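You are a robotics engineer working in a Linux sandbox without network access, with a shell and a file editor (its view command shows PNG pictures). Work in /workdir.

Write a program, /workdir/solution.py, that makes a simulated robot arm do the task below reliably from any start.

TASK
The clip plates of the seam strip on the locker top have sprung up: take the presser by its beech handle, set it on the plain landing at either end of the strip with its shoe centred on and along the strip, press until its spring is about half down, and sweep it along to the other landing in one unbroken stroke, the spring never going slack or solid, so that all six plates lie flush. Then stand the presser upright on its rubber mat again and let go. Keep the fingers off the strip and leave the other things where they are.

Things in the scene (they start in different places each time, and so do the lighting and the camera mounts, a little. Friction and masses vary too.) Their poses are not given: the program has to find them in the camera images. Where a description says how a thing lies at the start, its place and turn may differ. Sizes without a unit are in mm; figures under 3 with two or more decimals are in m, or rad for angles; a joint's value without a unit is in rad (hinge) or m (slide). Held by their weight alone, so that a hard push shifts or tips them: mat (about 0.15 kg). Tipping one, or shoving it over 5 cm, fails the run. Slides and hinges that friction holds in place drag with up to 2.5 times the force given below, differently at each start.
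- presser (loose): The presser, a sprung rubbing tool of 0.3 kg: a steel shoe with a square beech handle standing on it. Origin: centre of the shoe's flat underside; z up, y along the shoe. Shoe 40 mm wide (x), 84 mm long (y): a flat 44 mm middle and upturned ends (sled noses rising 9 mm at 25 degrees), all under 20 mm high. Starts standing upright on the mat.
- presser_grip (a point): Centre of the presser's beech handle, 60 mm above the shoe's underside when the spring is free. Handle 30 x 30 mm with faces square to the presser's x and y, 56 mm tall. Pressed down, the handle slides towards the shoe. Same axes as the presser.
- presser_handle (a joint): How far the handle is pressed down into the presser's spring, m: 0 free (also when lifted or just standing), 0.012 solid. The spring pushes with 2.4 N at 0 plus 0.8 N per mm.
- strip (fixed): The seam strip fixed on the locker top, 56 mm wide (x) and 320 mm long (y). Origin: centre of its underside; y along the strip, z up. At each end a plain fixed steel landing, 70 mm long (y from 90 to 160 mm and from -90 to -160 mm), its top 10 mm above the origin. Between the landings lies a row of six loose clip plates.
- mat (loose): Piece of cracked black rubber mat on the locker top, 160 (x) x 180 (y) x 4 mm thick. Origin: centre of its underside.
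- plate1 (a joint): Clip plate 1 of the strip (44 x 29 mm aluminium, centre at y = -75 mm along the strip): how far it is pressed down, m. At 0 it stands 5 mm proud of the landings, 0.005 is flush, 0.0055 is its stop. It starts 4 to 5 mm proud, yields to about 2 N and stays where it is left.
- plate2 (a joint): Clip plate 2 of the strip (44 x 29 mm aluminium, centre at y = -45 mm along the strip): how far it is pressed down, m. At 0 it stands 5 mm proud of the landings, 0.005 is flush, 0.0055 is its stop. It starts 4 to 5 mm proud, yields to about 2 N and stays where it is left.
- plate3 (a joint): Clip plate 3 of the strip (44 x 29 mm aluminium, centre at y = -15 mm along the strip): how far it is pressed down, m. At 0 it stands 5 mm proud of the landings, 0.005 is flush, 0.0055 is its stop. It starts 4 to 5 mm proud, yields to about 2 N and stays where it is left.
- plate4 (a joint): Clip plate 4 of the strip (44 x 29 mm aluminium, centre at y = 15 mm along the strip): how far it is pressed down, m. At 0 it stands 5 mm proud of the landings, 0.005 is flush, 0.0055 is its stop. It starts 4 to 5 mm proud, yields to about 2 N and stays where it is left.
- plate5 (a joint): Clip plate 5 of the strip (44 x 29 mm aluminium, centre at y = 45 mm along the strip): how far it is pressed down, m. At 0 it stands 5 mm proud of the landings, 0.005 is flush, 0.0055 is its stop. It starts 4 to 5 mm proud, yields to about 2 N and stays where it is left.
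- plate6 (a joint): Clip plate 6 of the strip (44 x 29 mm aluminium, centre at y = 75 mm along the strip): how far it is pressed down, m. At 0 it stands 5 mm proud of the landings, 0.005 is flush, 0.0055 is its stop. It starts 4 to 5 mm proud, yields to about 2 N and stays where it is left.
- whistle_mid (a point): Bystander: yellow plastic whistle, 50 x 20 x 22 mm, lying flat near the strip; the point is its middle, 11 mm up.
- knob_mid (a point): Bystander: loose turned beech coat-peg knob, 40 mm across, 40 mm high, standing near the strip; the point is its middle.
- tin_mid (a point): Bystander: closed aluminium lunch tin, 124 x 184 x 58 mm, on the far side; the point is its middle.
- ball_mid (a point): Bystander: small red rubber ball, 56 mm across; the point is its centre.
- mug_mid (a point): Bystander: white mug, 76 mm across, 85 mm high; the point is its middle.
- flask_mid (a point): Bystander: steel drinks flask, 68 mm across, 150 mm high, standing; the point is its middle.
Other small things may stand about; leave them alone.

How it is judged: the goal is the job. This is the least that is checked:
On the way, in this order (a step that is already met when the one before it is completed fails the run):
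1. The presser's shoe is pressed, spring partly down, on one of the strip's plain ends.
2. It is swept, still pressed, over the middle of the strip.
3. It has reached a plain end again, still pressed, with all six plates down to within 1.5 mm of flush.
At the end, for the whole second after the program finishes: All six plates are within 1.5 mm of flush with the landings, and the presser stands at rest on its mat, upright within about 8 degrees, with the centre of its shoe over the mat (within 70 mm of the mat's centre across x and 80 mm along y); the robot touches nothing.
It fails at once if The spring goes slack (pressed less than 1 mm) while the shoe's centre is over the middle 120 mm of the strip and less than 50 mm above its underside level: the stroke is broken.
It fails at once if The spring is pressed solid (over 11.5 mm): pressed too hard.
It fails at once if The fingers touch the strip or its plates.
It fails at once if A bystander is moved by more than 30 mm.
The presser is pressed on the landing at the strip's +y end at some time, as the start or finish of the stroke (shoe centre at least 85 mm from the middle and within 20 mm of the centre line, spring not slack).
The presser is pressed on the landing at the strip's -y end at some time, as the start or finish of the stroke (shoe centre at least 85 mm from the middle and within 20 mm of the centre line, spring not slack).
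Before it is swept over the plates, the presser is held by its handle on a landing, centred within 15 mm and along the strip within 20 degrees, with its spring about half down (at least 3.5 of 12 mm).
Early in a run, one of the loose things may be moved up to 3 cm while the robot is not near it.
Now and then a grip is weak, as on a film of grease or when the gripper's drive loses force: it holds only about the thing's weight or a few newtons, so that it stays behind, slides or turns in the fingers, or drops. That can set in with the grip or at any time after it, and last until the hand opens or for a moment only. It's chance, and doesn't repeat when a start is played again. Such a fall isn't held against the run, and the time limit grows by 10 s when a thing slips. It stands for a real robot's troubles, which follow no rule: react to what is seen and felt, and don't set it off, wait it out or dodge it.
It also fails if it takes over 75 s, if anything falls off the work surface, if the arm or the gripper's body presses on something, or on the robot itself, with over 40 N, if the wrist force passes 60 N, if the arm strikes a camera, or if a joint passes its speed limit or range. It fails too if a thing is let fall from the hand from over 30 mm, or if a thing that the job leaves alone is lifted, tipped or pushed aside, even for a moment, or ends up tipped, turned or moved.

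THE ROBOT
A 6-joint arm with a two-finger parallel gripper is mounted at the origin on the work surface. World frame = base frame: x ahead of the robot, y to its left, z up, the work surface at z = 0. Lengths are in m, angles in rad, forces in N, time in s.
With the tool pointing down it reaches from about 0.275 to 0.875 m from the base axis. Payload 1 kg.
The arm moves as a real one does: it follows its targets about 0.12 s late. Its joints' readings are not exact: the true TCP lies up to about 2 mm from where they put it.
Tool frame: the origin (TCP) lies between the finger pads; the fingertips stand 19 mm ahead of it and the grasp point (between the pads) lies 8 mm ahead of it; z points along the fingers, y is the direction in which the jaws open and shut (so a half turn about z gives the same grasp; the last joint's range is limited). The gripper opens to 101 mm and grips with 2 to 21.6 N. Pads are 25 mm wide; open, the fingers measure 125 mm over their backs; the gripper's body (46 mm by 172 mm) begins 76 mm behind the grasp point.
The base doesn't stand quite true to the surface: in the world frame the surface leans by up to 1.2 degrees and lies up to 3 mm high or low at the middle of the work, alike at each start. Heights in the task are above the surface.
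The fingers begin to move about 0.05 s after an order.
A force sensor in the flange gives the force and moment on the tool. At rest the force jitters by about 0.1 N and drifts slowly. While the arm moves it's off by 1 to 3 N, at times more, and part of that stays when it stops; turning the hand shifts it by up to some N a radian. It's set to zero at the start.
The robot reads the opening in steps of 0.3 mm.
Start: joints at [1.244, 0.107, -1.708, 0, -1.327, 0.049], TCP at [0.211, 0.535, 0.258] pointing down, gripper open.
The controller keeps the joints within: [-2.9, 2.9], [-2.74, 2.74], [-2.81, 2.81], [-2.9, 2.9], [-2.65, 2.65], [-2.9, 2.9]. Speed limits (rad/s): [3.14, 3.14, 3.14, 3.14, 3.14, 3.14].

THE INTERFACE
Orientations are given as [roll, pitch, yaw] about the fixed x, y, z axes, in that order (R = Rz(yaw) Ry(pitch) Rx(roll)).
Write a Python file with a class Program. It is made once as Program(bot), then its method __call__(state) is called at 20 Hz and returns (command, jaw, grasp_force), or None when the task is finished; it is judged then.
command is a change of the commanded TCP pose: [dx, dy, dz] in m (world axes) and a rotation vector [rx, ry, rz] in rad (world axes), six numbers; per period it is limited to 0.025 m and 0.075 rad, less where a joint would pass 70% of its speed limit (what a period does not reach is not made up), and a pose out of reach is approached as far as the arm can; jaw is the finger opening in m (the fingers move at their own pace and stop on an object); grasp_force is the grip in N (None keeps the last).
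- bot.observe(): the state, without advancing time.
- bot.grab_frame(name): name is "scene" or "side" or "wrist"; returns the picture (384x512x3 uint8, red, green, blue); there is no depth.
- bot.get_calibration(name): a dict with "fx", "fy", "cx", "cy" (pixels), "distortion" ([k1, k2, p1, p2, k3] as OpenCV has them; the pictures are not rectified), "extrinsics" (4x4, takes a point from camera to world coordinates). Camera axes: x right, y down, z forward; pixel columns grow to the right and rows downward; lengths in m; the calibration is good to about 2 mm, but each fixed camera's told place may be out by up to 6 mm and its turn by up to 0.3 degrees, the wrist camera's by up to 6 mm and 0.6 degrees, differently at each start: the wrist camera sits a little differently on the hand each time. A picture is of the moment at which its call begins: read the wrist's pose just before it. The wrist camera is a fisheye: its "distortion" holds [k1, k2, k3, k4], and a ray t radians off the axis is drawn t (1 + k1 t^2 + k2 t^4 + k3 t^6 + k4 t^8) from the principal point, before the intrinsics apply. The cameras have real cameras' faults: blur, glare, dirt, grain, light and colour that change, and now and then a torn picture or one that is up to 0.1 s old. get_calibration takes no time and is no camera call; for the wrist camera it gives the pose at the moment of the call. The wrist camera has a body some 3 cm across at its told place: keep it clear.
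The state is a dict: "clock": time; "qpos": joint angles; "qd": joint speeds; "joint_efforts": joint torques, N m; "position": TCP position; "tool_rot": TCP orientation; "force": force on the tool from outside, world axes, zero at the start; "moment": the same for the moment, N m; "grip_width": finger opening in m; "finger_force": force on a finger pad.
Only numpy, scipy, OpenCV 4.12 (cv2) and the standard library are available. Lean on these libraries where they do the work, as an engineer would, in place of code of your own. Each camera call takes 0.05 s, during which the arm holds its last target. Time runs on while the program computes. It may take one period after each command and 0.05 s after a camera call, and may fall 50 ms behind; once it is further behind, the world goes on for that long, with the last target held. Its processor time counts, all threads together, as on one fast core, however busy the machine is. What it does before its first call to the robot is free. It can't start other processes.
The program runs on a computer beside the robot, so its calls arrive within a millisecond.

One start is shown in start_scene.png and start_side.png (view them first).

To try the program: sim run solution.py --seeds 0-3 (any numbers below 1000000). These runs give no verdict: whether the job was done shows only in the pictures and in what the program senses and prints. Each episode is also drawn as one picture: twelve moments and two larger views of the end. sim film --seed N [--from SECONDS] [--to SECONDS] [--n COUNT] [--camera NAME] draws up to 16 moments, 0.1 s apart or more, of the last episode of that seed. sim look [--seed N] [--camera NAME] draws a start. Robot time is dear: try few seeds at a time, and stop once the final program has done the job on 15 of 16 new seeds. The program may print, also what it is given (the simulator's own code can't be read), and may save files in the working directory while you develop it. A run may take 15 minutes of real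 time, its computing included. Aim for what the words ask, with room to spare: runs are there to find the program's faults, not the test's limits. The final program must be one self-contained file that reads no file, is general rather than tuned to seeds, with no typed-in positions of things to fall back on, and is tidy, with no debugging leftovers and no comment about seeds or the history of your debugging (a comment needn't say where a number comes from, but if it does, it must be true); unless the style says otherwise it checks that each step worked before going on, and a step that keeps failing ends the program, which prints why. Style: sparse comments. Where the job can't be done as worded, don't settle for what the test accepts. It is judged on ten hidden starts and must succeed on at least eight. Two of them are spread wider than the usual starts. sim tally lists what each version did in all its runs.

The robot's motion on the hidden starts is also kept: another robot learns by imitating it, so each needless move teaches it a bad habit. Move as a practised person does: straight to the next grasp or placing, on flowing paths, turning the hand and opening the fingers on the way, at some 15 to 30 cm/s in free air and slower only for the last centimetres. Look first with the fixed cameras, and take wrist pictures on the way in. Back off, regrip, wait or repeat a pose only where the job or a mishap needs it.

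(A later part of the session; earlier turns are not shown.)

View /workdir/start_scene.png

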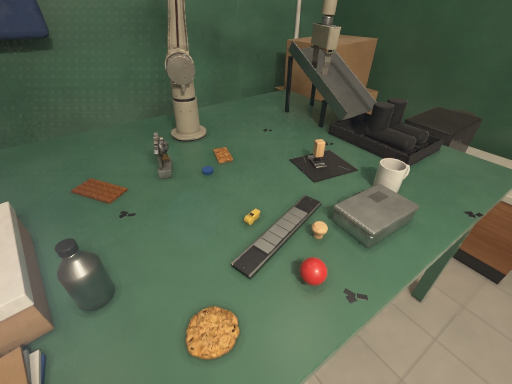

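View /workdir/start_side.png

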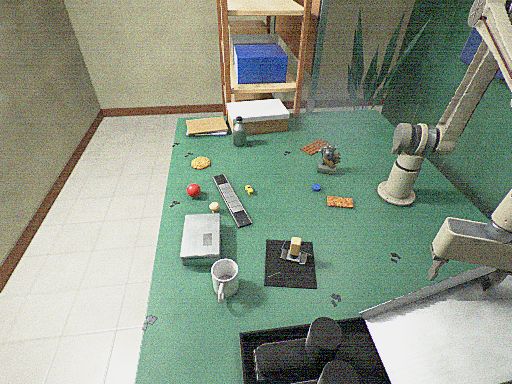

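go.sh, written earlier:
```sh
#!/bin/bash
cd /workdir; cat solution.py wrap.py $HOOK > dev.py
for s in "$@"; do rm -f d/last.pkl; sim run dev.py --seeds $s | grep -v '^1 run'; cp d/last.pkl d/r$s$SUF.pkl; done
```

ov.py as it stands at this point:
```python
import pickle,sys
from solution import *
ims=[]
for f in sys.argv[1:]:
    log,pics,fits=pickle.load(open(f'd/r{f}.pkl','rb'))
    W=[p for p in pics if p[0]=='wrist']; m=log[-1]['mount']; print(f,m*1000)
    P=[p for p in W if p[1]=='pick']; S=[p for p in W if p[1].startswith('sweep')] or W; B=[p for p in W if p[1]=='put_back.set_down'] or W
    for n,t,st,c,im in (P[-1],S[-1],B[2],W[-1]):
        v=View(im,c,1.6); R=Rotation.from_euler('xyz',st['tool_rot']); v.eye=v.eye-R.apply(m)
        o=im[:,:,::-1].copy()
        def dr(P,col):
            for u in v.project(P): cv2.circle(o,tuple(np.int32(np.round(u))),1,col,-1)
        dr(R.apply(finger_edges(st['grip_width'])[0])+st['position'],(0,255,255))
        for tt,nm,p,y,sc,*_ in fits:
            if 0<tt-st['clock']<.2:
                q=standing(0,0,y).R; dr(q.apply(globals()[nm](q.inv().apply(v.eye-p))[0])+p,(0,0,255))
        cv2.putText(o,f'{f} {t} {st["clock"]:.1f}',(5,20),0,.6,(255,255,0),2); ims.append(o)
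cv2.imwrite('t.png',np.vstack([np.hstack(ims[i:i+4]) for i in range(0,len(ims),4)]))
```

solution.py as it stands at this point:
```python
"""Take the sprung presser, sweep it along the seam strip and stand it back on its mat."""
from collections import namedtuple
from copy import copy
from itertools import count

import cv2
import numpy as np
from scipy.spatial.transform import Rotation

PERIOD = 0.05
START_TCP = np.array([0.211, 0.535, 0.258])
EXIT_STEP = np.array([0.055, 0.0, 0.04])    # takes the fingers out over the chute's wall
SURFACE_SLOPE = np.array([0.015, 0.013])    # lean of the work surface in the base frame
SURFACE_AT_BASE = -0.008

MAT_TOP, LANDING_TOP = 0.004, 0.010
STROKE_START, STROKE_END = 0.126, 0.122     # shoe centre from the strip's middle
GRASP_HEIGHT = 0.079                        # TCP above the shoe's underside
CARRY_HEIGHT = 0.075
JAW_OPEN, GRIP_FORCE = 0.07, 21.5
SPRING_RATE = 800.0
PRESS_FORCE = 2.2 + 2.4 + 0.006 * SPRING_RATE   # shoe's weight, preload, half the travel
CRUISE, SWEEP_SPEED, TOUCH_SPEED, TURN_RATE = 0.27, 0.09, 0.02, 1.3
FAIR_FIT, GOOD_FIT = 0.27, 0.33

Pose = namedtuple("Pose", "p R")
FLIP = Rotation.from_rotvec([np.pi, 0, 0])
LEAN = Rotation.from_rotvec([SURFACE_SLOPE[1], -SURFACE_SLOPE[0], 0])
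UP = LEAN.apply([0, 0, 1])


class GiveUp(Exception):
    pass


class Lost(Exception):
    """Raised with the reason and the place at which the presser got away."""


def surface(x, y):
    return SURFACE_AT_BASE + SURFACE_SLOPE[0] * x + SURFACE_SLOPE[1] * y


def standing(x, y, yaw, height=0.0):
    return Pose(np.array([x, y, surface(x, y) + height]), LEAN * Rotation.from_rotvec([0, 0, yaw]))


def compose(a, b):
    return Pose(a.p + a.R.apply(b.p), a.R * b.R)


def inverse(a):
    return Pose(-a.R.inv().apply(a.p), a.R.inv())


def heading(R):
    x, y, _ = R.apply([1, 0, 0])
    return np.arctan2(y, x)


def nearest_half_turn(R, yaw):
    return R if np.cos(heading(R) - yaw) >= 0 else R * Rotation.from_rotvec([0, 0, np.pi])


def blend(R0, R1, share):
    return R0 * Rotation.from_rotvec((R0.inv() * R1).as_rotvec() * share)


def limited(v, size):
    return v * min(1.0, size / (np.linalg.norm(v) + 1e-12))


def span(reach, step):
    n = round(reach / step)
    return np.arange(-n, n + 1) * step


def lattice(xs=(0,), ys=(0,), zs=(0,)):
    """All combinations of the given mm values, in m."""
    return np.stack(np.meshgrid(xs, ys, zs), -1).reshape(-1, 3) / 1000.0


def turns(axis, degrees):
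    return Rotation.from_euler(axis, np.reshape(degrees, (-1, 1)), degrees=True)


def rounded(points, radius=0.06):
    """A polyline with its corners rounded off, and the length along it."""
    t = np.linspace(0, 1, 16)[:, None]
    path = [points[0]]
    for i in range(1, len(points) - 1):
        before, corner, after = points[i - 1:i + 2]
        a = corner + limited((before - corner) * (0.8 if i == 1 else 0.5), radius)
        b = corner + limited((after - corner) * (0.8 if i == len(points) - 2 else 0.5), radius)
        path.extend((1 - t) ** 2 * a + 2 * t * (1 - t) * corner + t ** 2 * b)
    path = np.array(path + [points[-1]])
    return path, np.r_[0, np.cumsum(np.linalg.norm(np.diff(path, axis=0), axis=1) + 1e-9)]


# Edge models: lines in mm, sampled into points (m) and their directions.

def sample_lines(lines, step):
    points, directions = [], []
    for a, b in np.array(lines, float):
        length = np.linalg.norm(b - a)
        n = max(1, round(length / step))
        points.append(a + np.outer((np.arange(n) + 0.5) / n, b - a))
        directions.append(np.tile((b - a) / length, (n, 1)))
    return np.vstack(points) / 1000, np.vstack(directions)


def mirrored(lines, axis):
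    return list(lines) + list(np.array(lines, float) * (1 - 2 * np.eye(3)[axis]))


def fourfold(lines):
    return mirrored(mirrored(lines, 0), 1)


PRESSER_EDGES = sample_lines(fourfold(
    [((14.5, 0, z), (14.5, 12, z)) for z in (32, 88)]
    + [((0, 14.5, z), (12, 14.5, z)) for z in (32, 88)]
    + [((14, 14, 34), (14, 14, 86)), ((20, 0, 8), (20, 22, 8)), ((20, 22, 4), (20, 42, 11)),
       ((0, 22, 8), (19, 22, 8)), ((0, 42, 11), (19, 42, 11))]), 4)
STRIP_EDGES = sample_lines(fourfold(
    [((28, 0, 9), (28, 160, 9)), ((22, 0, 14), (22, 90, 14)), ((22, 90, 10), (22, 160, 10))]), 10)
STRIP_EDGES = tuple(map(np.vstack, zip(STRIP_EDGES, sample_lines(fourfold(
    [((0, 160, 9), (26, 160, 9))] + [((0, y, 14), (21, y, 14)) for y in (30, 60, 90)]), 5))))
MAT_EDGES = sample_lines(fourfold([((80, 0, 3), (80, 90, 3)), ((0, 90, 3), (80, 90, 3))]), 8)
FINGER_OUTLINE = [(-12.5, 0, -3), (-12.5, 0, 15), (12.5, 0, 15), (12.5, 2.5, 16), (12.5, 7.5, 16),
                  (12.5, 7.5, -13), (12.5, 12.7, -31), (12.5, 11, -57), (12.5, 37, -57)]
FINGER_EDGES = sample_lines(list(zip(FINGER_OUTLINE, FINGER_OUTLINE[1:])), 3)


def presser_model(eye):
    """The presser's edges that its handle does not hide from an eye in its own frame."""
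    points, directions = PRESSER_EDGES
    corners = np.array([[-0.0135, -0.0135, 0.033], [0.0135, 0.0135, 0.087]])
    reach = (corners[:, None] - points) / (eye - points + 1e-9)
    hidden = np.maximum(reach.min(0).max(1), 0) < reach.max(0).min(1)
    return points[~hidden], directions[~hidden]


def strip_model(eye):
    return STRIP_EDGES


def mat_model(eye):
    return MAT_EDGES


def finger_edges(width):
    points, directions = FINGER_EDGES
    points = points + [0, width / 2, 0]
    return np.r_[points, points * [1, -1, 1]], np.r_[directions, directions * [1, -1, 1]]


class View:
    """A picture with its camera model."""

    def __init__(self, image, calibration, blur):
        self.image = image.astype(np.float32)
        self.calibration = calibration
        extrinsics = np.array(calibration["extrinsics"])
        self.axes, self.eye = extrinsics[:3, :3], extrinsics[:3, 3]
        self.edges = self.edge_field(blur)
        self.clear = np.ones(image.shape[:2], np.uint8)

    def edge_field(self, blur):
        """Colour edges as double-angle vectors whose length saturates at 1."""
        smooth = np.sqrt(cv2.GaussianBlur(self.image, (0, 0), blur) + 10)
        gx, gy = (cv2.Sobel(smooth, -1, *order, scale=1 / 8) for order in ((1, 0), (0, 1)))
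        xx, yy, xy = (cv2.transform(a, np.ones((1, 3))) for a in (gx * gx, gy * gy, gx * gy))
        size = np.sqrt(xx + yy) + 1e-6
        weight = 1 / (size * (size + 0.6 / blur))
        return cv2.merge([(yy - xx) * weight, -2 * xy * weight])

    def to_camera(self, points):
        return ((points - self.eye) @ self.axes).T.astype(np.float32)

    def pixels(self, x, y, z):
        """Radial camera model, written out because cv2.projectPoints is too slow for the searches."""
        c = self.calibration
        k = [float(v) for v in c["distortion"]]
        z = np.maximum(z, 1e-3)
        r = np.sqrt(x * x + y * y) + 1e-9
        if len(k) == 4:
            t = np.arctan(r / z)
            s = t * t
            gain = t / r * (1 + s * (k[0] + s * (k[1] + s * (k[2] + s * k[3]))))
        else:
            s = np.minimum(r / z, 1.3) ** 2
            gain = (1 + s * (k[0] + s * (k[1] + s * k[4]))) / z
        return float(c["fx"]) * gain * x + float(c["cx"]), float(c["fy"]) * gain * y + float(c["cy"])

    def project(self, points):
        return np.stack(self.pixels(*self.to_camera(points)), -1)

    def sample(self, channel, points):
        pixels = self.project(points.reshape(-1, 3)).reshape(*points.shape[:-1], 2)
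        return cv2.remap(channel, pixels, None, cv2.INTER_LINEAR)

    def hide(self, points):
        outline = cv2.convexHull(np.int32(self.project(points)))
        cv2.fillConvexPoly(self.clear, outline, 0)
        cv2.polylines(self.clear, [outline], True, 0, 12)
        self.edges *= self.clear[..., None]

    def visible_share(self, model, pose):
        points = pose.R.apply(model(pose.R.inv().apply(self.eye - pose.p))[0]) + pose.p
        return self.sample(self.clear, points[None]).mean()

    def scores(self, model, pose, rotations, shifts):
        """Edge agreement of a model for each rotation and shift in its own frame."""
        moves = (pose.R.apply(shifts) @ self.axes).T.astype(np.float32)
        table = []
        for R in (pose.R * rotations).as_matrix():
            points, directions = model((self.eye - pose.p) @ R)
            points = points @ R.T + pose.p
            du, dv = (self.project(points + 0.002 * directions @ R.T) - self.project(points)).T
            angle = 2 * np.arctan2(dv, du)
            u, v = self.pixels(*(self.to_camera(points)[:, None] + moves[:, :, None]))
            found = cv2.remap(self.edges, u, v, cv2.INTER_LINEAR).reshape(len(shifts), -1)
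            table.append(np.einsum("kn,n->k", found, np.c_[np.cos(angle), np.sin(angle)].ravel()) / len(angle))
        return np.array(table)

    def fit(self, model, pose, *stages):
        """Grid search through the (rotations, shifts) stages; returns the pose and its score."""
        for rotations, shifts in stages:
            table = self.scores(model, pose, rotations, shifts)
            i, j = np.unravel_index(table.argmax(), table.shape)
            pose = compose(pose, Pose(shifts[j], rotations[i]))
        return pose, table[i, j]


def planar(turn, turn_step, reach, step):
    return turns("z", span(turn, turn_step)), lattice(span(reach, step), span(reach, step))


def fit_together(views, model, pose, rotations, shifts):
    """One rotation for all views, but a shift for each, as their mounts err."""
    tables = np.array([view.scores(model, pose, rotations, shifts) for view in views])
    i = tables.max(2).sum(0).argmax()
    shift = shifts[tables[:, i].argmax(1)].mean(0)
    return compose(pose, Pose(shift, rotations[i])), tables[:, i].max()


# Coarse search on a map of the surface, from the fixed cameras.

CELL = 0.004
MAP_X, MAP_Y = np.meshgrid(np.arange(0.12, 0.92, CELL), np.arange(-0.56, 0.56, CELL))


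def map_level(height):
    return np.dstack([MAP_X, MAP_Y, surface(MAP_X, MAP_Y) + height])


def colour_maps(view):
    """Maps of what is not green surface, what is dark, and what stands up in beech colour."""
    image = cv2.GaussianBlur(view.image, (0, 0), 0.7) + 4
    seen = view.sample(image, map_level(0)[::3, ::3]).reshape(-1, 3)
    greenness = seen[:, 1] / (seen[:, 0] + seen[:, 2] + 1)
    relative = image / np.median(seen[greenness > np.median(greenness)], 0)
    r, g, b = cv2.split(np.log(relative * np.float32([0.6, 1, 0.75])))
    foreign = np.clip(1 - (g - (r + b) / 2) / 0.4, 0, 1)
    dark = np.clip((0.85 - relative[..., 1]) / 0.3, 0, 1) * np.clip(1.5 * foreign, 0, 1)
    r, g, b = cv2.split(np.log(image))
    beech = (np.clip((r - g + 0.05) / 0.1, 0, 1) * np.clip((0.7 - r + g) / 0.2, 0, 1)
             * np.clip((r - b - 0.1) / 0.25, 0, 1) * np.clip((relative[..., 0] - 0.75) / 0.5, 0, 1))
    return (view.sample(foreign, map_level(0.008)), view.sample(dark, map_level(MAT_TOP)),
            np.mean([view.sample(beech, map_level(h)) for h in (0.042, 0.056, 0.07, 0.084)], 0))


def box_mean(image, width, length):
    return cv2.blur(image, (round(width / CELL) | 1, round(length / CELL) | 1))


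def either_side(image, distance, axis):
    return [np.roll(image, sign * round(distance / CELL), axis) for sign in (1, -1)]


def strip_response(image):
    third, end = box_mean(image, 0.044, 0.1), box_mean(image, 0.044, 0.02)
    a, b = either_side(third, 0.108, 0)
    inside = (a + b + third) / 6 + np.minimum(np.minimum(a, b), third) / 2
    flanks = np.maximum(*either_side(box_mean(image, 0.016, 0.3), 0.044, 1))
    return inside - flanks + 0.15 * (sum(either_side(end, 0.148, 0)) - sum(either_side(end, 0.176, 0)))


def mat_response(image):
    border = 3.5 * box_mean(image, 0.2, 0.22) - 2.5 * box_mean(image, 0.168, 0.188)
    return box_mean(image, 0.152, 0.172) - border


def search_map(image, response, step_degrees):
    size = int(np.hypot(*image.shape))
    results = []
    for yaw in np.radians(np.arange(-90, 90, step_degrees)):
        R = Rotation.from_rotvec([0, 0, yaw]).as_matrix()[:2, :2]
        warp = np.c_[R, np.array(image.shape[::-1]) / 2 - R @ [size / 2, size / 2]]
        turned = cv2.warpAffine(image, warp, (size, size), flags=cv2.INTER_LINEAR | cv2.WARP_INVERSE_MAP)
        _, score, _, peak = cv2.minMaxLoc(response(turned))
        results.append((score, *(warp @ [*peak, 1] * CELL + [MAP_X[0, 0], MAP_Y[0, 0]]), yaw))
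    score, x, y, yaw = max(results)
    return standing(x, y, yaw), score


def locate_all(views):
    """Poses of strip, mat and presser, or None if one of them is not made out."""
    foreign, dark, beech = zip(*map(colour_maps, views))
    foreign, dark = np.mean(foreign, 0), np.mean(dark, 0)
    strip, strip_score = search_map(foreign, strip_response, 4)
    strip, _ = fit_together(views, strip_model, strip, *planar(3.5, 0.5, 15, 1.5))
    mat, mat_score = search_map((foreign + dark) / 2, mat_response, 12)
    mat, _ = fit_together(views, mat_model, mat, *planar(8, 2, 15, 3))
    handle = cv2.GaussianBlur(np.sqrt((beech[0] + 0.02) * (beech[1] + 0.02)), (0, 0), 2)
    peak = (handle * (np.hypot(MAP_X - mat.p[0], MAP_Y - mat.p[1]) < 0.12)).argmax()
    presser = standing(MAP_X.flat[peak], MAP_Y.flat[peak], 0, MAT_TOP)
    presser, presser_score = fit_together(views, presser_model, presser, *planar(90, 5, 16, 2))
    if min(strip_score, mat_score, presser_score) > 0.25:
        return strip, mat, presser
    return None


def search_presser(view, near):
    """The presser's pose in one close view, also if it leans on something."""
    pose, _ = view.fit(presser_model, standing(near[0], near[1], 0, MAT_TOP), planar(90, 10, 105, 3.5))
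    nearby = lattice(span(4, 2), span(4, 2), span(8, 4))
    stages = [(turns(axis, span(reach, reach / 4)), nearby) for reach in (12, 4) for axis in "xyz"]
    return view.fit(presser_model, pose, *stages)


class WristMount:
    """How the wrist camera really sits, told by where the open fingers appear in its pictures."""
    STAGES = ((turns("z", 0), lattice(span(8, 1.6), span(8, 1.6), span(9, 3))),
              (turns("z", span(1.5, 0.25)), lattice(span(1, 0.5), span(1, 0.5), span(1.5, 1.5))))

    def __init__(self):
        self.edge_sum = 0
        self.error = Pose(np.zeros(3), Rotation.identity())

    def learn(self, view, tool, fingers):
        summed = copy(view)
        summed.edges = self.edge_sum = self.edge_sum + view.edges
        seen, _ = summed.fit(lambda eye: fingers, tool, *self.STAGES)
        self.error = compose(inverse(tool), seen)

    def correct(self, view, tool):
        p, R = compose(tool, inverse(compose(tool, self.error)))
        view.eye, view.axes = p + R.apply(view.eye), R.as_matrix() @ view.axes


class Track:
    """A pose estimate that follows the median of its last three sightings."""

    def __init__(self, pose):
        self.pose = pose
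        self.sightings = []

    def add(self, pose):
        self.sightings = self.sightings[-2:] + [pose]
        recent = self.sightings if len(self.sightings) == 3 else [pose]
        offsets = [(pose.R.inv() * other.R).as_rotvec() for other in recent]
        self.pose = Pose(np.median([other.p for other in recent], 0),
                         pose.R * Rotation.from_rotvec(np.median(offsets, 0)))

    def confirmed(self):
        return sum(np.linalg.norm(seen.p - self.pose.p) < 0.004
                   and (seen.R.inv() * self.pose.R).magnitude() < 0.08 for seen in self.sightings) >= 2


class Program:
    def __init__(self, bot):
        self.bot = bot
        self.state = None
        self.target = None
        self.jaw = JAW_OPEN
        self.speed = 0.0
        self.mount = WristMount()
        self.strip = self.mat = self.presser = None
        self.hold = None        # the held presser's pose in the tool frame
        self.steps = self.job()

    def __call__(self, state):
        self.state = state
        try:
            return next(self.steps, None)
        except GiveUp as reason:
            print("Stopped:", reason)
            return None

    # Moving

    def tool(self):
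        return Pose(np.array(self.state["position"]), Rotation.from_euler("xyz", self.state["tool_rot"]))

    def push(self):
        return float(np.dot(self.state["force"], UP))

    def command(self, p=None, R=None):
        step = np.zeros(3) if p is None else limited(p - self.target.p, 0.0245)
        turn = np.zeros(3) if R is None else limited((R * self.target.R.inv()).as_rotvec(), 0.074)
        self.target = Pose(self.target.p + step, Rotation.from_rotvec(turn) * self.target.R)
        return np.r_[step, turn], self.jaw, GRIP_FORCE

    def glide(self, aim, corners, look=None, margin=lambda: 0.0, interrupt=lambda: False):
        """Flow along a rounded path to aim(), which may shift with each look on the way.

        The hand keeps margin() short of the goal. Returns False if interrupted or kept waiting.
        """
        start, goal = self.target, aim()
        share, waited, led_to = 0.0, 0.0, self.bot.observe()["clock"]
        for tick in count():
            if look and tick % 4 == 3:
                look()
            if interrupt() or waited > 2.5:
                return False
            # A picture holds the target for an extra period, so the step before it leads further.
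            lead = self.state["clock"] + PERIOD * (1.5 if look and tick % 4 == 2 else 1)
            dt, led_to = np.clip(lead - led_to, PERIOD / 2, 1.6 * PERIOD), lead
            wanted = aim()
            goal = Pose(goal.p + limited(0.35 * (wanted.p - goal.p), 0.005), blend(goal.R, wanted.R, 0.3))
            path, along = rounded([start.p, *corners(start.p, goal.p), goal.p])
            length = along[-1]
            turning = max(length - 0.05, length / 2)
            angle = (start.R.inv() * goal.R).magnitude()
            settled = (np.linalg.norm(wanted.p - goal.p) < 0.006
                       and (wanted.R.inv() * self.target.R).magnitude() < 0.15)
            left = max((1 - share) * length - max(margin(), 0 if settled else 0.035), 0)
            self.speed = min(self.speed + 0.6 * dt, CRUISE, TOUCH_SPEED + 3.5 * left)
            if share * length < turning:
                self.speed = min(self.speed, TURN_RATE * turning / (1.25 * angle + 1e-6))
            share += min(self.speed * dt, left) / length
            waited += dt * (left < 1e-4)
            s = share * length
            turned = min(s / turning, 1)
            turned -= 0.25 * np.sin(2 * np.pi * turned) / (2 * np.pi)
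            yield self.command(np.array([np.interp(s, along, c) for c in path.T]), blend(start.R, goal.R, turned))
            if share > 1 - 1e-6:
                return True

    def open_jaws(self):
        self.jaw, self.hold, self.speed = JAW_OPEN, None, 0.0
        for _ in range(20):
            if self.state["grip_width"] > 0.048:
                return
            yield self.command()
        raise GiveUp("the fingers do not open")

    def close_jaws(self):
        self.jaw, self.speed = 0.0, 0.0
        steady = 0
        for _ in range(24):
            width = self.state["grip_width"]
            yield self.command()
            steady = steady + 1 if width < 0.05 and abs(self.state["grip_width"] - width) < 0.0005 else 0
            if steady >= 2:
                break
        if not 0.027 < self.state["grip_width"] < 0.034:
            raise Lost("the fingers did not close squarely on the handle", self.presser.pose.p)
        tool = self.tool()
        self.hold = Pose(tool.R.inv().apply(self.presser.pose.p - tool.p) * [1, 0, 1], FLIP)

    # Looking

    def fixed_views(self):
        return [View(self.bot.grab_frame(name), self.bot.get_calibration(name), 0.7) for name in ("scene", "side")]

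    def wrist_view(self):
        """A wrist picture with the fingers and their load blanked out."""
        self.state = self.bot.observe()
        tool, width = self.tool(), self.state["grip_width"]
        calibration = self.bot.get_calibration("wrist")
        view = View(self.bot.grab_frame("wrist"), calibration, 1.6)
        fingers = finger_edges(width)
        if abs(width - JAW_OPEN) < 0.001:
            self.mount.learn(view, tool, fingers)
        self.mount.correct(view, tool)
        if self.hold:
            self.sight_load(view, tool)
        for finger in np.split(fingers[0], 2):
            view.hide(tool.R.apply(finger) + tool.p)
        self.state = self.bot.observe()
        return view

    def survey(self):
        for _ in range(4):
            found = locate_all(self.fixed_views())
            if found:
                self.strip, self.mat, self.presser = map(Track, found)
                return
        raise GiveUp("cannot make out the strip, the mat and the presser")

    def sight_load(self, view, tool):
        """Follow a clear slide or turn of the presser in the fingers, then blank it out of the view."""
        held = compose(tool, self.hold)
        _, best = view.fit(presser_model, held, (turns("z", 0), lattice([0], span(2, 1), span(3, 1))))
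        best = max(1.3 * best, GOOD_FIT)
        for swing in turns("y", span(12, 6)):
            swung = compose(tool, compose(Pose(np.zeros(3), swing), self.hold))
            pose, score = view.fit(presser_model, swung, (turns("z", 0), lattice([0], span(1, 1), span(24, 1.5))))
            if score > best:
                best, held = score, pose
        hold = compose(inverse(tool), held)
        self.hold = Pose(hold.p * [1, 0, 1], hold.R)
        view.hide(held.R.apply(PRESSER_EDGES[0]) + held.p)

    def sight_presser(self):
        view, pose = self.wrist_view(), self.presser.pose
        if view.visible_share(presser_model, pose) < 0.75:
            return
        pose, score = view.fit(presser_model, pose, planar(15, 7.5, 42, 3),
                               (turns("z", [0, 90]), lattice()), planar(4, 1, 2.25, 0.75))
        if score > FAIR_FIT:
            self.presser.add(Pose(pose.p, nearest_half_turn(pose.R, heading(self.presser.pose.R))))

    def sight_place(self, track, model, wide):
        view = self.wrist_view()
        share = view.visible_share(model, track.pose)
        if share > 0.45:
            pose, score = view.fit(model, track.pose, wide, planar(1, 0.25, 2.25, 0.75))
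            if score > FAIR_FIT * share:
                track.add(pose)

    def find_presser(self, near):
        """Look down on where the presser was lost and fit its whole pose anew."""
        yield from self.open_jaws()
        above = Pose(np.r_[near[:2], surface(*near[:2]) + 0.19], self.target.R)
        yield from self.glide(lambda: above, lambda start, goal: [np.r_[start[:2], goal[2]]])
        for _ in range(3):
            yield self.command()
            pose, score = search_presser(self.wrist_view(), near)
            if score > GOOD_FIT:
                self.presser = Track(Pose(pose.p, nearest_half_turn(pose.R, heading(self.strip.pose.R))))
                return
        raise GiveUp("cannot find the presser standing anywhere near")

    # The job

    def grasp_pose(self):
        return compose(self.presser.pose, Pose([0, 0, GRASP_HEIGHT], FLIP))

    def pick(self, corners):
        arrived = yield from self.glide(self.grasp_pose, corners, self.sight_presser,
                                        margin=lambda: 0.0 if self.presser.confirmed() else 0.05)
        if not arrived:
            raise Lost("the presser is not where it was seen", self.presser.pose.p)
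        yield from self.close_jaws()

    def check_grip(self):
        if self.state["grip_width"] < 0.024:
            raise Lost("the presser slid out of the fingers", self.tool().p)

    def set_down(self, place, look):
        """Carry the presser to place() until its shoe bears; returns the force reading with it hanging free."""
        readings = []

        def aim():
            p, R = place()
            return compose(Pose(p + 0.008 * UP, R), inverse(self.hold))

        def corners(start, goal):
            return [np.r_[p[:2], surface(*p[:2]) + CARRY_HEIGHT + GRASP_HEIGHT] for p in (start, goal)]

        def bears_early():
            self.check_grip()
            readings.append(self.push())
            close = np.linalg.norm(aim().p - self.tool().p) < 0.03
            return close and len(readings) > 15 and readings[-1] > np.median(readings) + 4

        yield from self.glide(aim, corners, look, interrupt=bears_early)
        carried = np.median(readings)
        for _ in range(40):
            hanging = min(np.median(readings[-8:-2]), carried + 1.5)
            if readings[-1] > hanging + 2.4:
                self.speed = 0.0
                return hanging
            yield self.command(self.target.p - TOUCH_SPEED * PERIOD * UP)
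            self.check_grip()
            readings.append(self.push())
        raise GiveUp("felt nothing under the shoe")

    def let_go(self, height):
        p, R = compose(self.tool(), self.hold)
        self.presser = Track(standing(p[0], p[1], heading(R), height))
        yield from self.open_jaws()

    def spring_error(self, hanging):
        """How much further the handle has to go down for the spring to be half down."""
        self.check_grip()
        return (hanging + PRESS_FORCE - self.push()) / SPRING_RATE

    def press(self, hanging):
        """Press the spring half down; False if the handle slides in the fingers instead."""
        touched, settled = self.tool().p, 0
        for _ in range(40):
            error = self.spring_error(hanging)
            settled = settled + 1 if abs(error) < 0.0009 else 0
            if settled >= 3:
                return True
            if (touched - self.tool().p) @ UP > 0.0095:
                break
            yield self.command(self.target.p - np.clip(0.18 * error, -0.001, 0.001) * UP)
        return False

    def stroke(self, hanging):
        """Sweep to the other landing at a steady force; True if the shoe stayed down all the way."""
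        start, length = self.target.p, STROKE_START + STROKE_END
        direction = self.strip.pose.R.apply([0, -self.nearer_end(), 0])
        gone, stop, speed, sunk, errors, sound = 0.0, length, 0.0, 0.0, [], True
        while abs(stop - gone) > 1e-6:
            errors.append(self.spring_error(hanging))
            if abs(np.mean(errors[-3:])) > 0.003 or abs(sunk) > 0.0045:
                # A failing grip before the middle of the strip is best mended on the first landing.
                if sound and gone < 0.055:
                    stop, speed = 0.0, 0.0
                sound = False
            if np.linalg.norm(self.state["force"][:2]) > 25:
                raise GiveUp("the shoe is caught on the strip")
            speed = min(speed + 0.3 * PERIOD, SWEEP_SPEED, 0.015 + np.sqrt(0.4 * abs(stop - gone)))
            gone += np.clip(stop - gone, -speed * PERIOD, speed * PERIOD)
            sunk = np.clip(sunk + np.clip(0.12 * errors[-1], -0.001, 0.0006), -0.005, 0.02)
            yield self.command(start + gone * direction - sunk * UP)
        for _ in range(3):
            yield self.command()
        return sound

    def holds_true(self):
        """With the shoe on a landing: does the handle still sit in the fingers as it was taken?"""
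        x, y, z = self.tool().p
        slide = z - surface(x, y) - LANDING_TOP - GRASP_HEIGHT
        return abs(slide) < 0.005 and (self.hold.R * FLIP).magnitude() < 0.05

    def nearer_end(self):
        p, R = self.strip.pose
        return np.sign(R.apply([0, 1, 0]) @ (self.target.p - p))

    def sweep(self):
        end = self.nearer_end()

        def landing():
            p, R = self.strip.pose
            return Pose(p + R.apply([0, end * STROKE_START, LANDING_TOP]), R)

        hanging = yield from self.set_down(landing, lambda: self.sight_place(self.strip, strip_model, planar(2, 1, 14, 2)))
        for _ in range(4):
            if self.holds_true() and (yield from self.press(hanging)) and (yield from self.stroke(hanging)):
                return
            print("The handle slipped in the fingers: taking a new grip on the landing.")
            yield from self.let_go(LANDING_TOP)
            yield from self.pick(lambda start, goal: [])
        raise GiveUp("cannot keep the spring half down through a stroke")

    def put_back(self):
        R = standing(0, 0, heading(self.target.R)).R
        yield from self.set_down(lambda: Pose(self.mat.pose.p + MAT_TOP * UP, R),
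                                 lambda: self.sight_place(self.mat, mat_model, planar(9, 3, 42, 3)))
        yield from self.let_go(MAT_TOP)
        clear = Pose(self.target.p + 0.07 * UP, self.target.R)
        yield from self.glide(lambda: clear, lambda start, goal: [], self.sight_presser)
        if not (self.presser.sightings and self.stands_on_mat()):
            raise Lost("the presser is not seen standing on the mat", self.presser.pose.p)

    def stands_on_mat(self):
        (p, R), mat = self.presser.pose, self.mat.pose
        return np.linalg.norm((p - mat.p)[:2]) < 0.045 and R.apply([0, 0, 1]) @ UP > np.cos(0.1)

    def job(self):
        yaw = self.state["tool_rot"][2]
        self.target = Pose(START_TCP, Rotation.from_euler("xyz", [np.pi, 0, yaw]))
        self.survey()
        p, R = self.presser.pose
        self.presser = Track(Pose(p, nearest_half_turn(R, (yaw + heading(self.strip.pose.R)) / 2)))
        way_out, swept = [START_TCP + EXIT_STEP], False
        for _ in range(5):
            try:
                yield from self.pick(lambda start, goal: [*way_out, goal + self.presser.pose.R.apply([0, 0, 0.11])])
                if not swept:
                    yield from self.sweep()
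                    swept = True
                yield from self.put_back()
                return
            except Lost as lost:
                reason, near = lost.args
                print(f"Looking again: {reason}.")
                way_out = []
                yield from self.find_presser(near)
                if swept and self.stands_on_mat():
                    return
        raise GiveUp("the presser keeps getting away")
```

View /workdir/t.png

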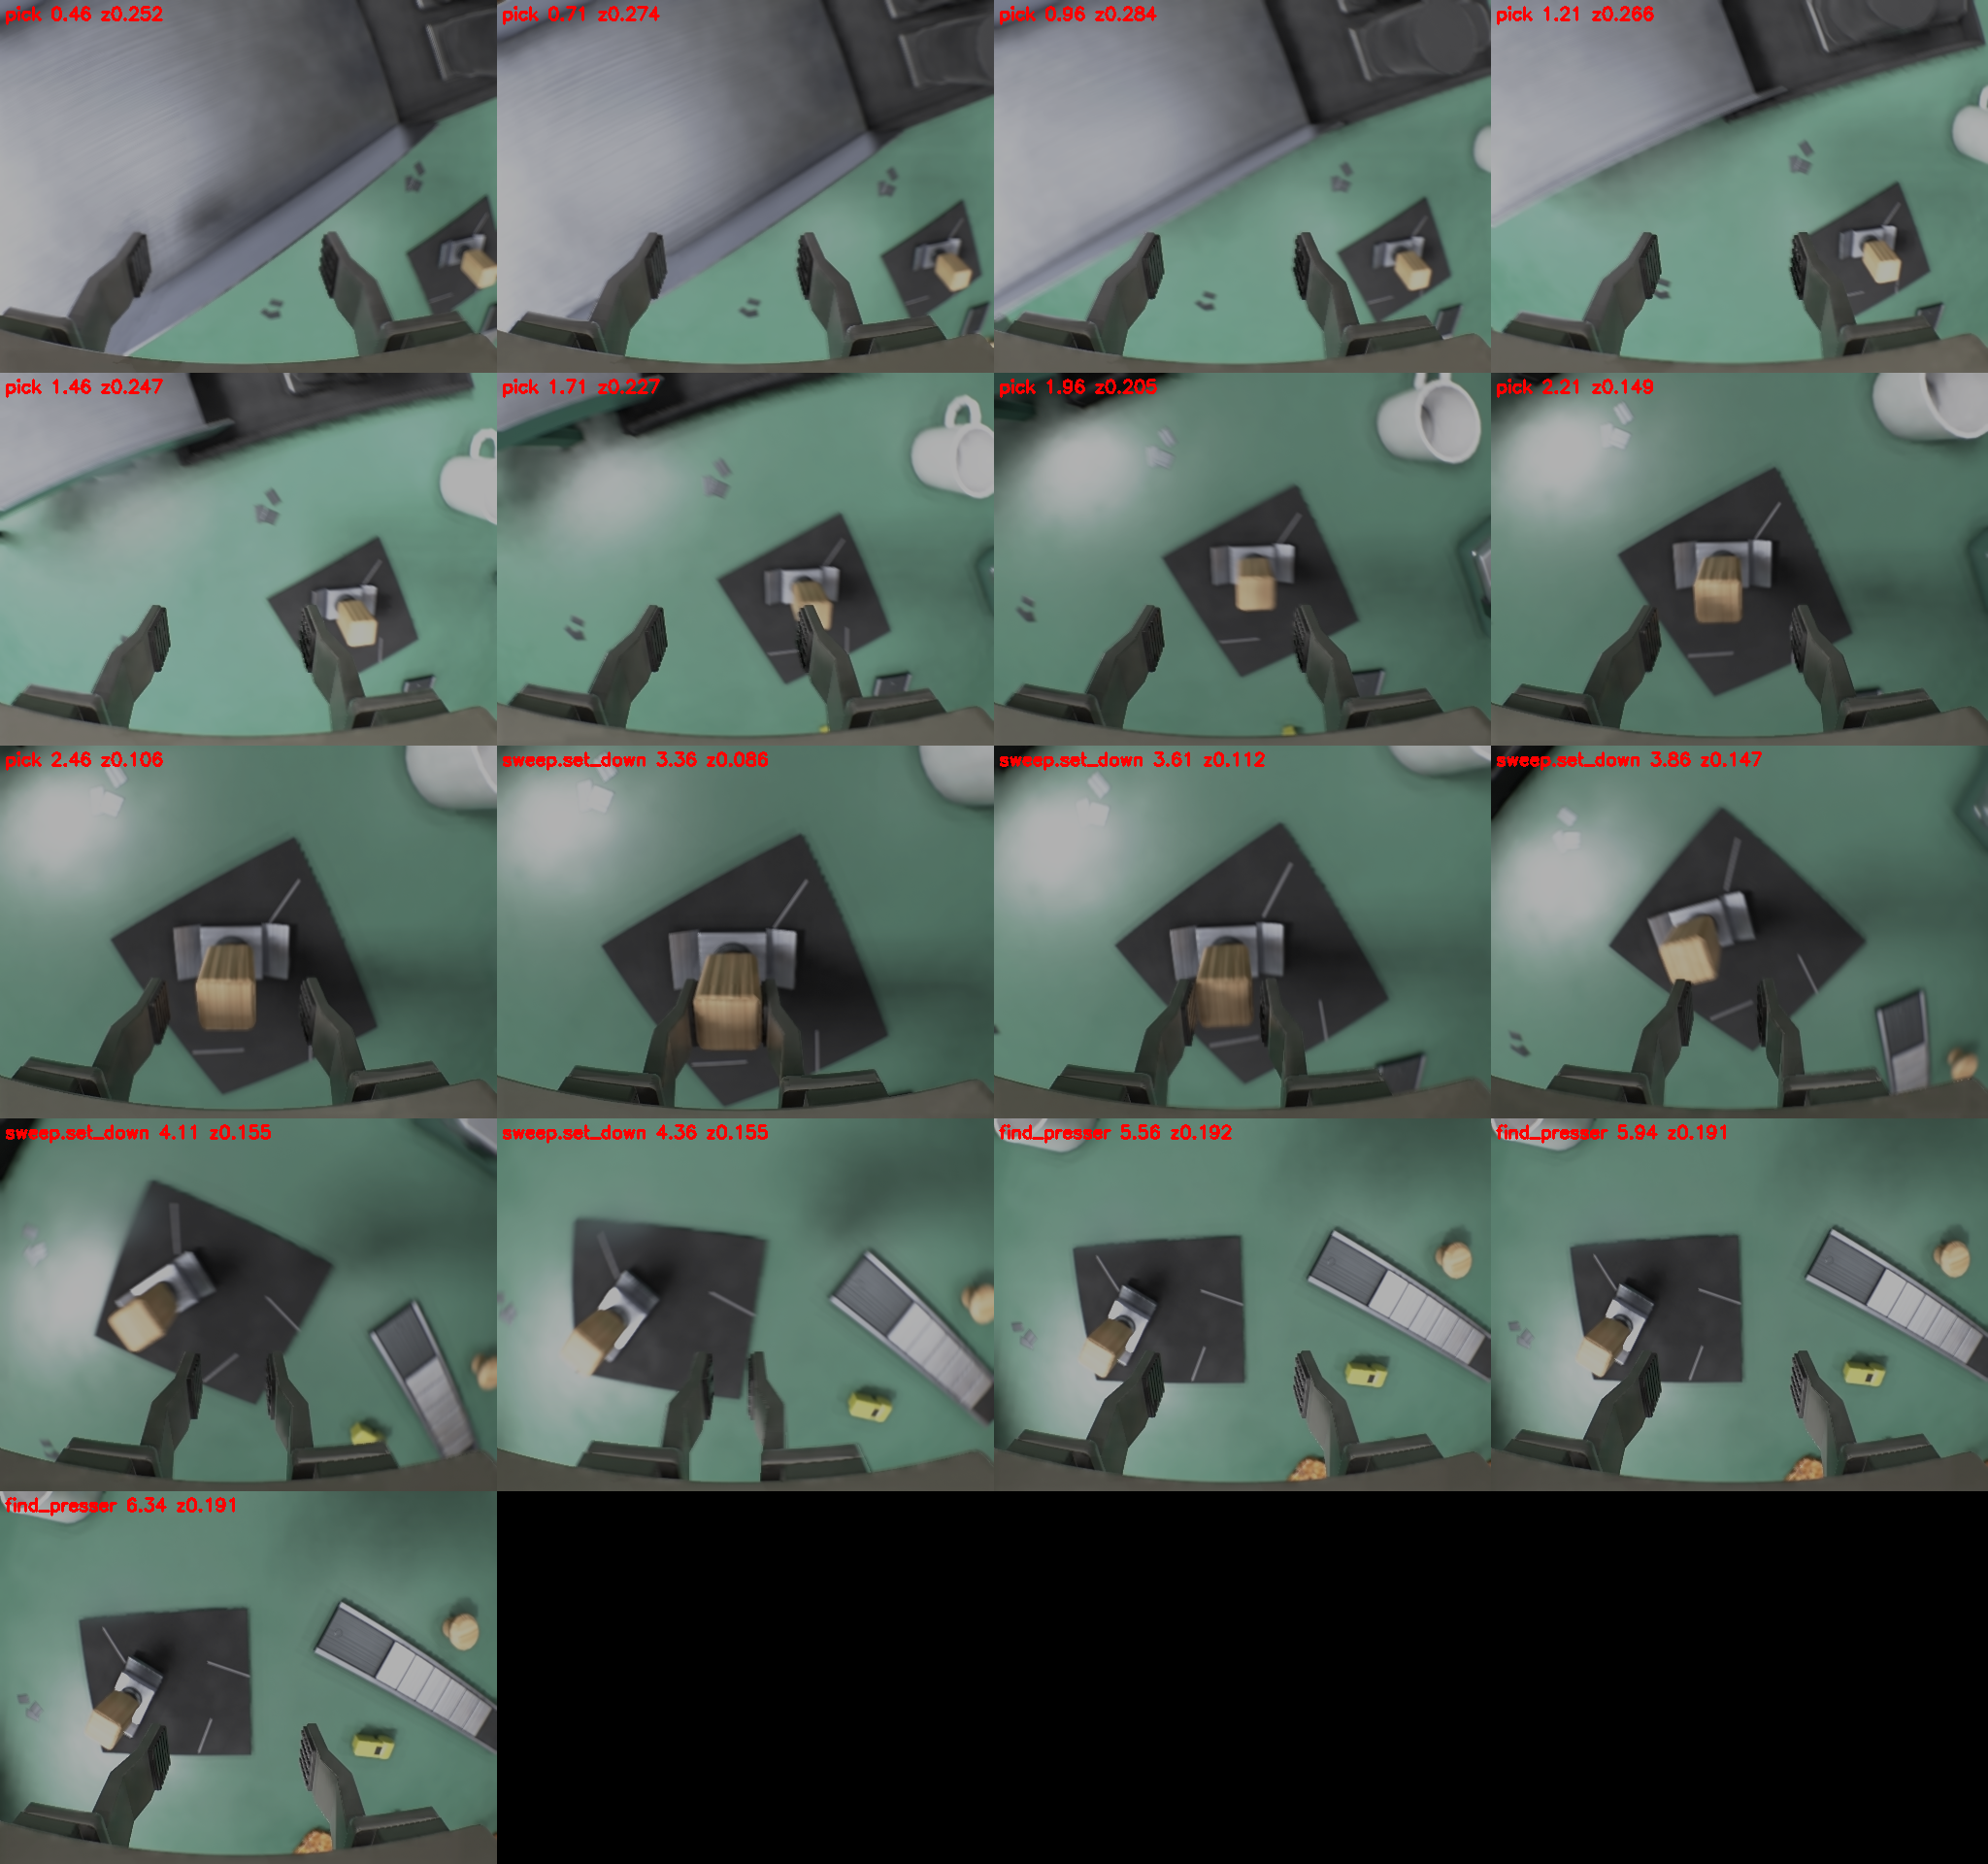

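```bash
cd /workdir; python3 - <<'E'
s=open('solution.py').read()
def rep(a,b):
    global s
    assert s.count(a)==1,a
    s=s.replace(a,b)
a=s.index("def search_presser"); b=s.index("class WristMount")
s=s[:a]+'''def search_presser(view, near, reach, floor):
    """The presser's pose in one close view, also if it leans on something; floor(p) is the height it stands on."""
    pose, _ = view.fit(presser_model, standing(near[0], near[1], 0, MAT_TOP), planar(90, 10, reach, 3.5))
    pose = standing(pose.p[0], pose.p[1], heading(pose.R), floor(pose.p))
    upright, upright_score = view.fit(presser_model, pose, planar(10, 2, 8, 1))
    nearby = lattice(span(6, 1.5), span(6, 1.5))
    leaning, score = view.fit(presser_model, upright,
                              *[(turns(axis, span(4 * step, step)), nearby) for step in (4, 1) for axis in "xyz"])
    return (leaning, score) if score > 1.2 * upright_score else (upright, upright_score)


'''+s[b:]
a=s.index("    def find_presser"); b=s.index("    # The job")
s=s[:a]+'''    def floor(self, p):
        for track, half_size, height in ((self.strip, (0.04, 0.17), LANDING_TOP), (self.mat, (0.09, 0.1), MAT_TOP)):
            if np.all(np.abs(track.pose.R.inv().apply(p - track.pose.p)[:2]) < half_size):
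                return height
        return 0.0

    def find_presser(self, near):
        """Look down on where the presser was lost and fit its whole pose anew."""
        if self.hold is None:
            yield from self.open_jaws()
        self.jaw, self.hold, self.speed = JAW_OPEN, None, 0.0
        p, R = standing(near[0], near[1], heading(self.target.R), 0.19)
        yield from self.glide(lambda: Pose(p, R * FLIP), lambda start, goal: [np.r_[start[:2], goal[2]]])
        for reach in (90, 160, 160):
            for _ in range(3):
                yield self.command()
            pose, score = search_presser(self.wrist_view(), near, reach, self.floor)
            if score > GOOD_FIT:
                self.presser = Track(Pose(pose.p, nearest_half_turn(pose.R, heading(self.strip.pose.R))))
                return
        raise GiveUp("cannot find the presser standing anywhere near")

'''+s[b:]
rep("return compose(Pose(p + 0.008 * UP, R), inverse(self.hold))","return Pose(p + 0.008 * UP - (R * FLIP).apply(self.hold.p), R * FLIP)")
rep('''        yield from self.close_jaws()

    def check_grip''','''        yield from self.close_jaws()
        if not self.grips_firmly():
            print("The grip is weak: taking hold again.")
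            yield from self.open_jaws()
            yield from self.close_jaws()

    def grips_firmly(self):
        return self.state["finger_force"] > GRIP_FORCE / 2

    def check_grip''')
rep("return abs(slide) < 0.005 and (self.hold.R * FLIP).magnitude() < 0.05","return self.grips_firmly() and abs(slide) < 0.005 and (self.hold.R * FLIP).magnitude() < 0.05")
rep("0.27, 0.09, 0.02, 1.3","0.27, 0.11, 0.02, 1.3")
open('solution.py','w').write(s)
E
cat > h_twice.py <<'E'
_st=_P.stroke
def _two(s,h):
    r=yield from _st(s,h)
    r=yield from _st(s,h)
    return r
_P.stroke=_two
E
HOOK=h_twice.py SUF=t ./go.sh 8 12
cat > drag.py <<'E'
import pickle,sys
from solution import *
np.set_printoptions(suppress=True,linewidth=250,precision=1)
for f in sys.argv[1:]:
    log=pickle.load(open(f'd/r{f}.pkl','rb'))[0]; S=[l for l in log if 'stroke' in l['tag']]
    n=len(S)//2
    for part in (S[:n],S[n:]):
        print(f,'drag',np.array([l['force']@[-np.sin(l['yaw']),np.cos(l['yaw']),0] for l in part]))
        print(f,'fz  ',np.array([l['force'][2] for l in part]))
        print(f,'z   ',np.array([(l['position'][2]-surface(*l['position'][:2]))*1000 for l in part[::2]]))
E
python3 drag.py 8t 12t
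```

```text
seed 8: ran (16.9 s, 0.25 s of it while the program computed)
  peaks (forces smoothed over 0.04 s; joint_speed as a share of its limit): {'wrist_N': 10.26, 'joint_speed': 0.28}
seed 8 drawn, picture: /workdir/pics/film_27_8.png
seed 12: ran (16.65 s, 0.25 s of it while the program computed)
  peaks (forces smoothed over 0.04 s; joint_speed as a share of its limit): {'wrist_N': 10.7, 'joint_speed': 0.19}
seed 12 drawn, picture: /workdir/pics/film_28_12.png
8t drag [ 5.7  5.5  5.7  6.8  7.5 10.   9.9  9.2  9.7  6.3  6.   7.3 10.  11.   8.9  5.9  6.9  8.4  9.3 11.6  6.8  5.6  7.7  9.8  9.4  7.5  5.8  5.8  8.1  8.6 10.7  6.2  6.5  7.4  9.2  9.1  7.2  6.2  7.4  7.7  6.2 13.   7.3  4.2  6.   6.8  7.1  6.5  7.6
  6.9  7.   6.1  6.2]
8t fz   [6.8 7.  6.9 7.4 6.9 7.4 7.7 7.4 6.4 5.8 6.2 6.5 7.  8.6 7.8 7.1 6.6 7.1 7.4 8.  6.5 6.3 7.  7.7 7.5 7.6 7.3 7.3 6.7 7.3 7.1 6.3 6.8 6.4 7.6 8.5 7.  6.8 6.7 6.9 6.5 8.1 6.6 7.1 7.1 7.4 7.4 6.9 7.  7.5 7.  7.1 6.8]
8t z    [83.6 83.5 83.1 82.9 83.  83.5 83.1 82.5 83.4 83.  82.8 83.6 82.7 83.3 83.5 83.  83.6 83.2 82.7 83.7 83.4 82.4 84.1 83.3 83.6 83.6 83.6]
8t drag [ 6.6  7.1  6.6  6.7  5.2  3.5  2.1  2.5  2.4  2.8  2.5  3.2  3.3  2.9  2.8  3.2  3.6  3.4  3.8  3.1  3.6  3.4  3.3  2.9  3.3  3.1  3.1  3.1  3.   3.3  3.5  3.   3.1  3.7  3.2  3.   3.2  2.   2.7  3.5  2.7  2.8 -1.4  2.9  4.2  3.   2.2  3.4  3.1
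  2.8  3.6  2.9  3.9]
8t fz   [7.1 6.9 6.7 7.  6.3 6.2 6.5 5.8 6.2 6.7 5.8 5.8 6.1 5.9 6.1 6.6 6.5 6.  5.8 5.8 5.4 5.5 6.3 6.5 6.2 5.9 6.3 6.1 5.7 6.4 6.4 5.9 5.8 6.3 6.5 6.7 7.  6.1 6.2 6.1 6.3 6.5 6.8 6.5 7.1 7.2 7.3 7.2 7.2 6.9 6.9 6.1 6.8]
8t z    [83.7 83.6 83.9 84.7 84.8 84.7 84.6 84.5 84.4 84.3 84.5 84.2 84.1 84.  83.9 83.8 83.7 83.6 83.4 83.4 83.3 83.3 83.  83.1 83.1 83.2 83.2]
12t drag [ 1.9  1.8  1.9  2.5  3.7  4.8  4.8  6.2  6.9  6.5  4.   4.4  2.6  5.7  6.5 10.3  3.1  2.2  5.2  6.   6.1  2.5  3.8  3.6  5.6  7.   6.6  4.1  2.5  5.5  6.2  8.1  2.4  3.6  4.1  6.   7.6  8.2  4.8  2.2  4.6  4.5 11.5  4.1  3.4  3.7  4.3  4.3  2.9
  3.3  4.3  3.8  3.2]
12t fz   [6.3 6.3 6.3 6.8 6.9 6.7 6.2 5.9 5.6 6.  4.8 6.2 5.7 6.5 6.5 5.1 6.4 6.7 6.4 6.1 5.7 7.3 6.1 6.2 6.1 6.3 5.7 5.5 6.1 5.8 5.8 5.6 5.9 5.3 6.2 5.9 6.3 6.2 6.  6.4 6.4 6.2 6.5 6.7 6.1 6.4 6.2 6.8 6.4 6.5 6.7 7.  6.2]
12t z    [83.6 83.4 83.2 83.7 84.3 84.6 84.  84.1 84.4 83.8 84.3 84.2 84.1 84.4 84.2 84.2 84.3 84.1 84.3 84.3 83.9 84.  84.4 84.2 84.3 84.3 84.4]
12t drag [ 3.   3.3  3.6  3.3  1.8 -0.1 -1.  -1.6 -0.4  0.3 -0.8 -0.3 -0.3 -0.4 -0.8 -0.3  0.  -0.6 -0.2 -0.4 -0.8 -0.4 -0.9 -0.3 -0.6 -0.5 -0.4 -0.5 -0.5 -0.4 -0.5 -1.4 -0.7 -0.9 -0.3  0.3 -0.2 -0.5 -0.6 -0.5 -1.3 -3.4 -7.2 -0.9  1.2  2.2 -0.5 -1.8 -0.7
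  0.4  0.6 -0.2  0.2]
12t fz   [6.7 6.8 6.7 6.5 6.5 5.9 6.7 6.  6.  6.  5.4 6.  5.5 5.9 5.9 6.5 6.4 5.6 4.9 5.7 5.4 5.5 5.1 5.4 6.5 5.5 5.8 6.3 6.  5.8 6.3 5.9 6.  5.6 5.6 6.3 6.4 5.8 5.8 4.9 5.3 5.9 5.9 5.5 5.6 6.1 6.6 6.7 7.5 6.5 6.4 6.5 6.2]
12t z    [84.4 84.4 84.4 84.8 84.9 84.9 84.8 84.7 84.6 84.6 84.7 84.5 84.4 84.3 84.1 84.  84.  84.  83.9 83.8 83.8 83.9 83.1 83.7 83.  83.4 83.3]
```

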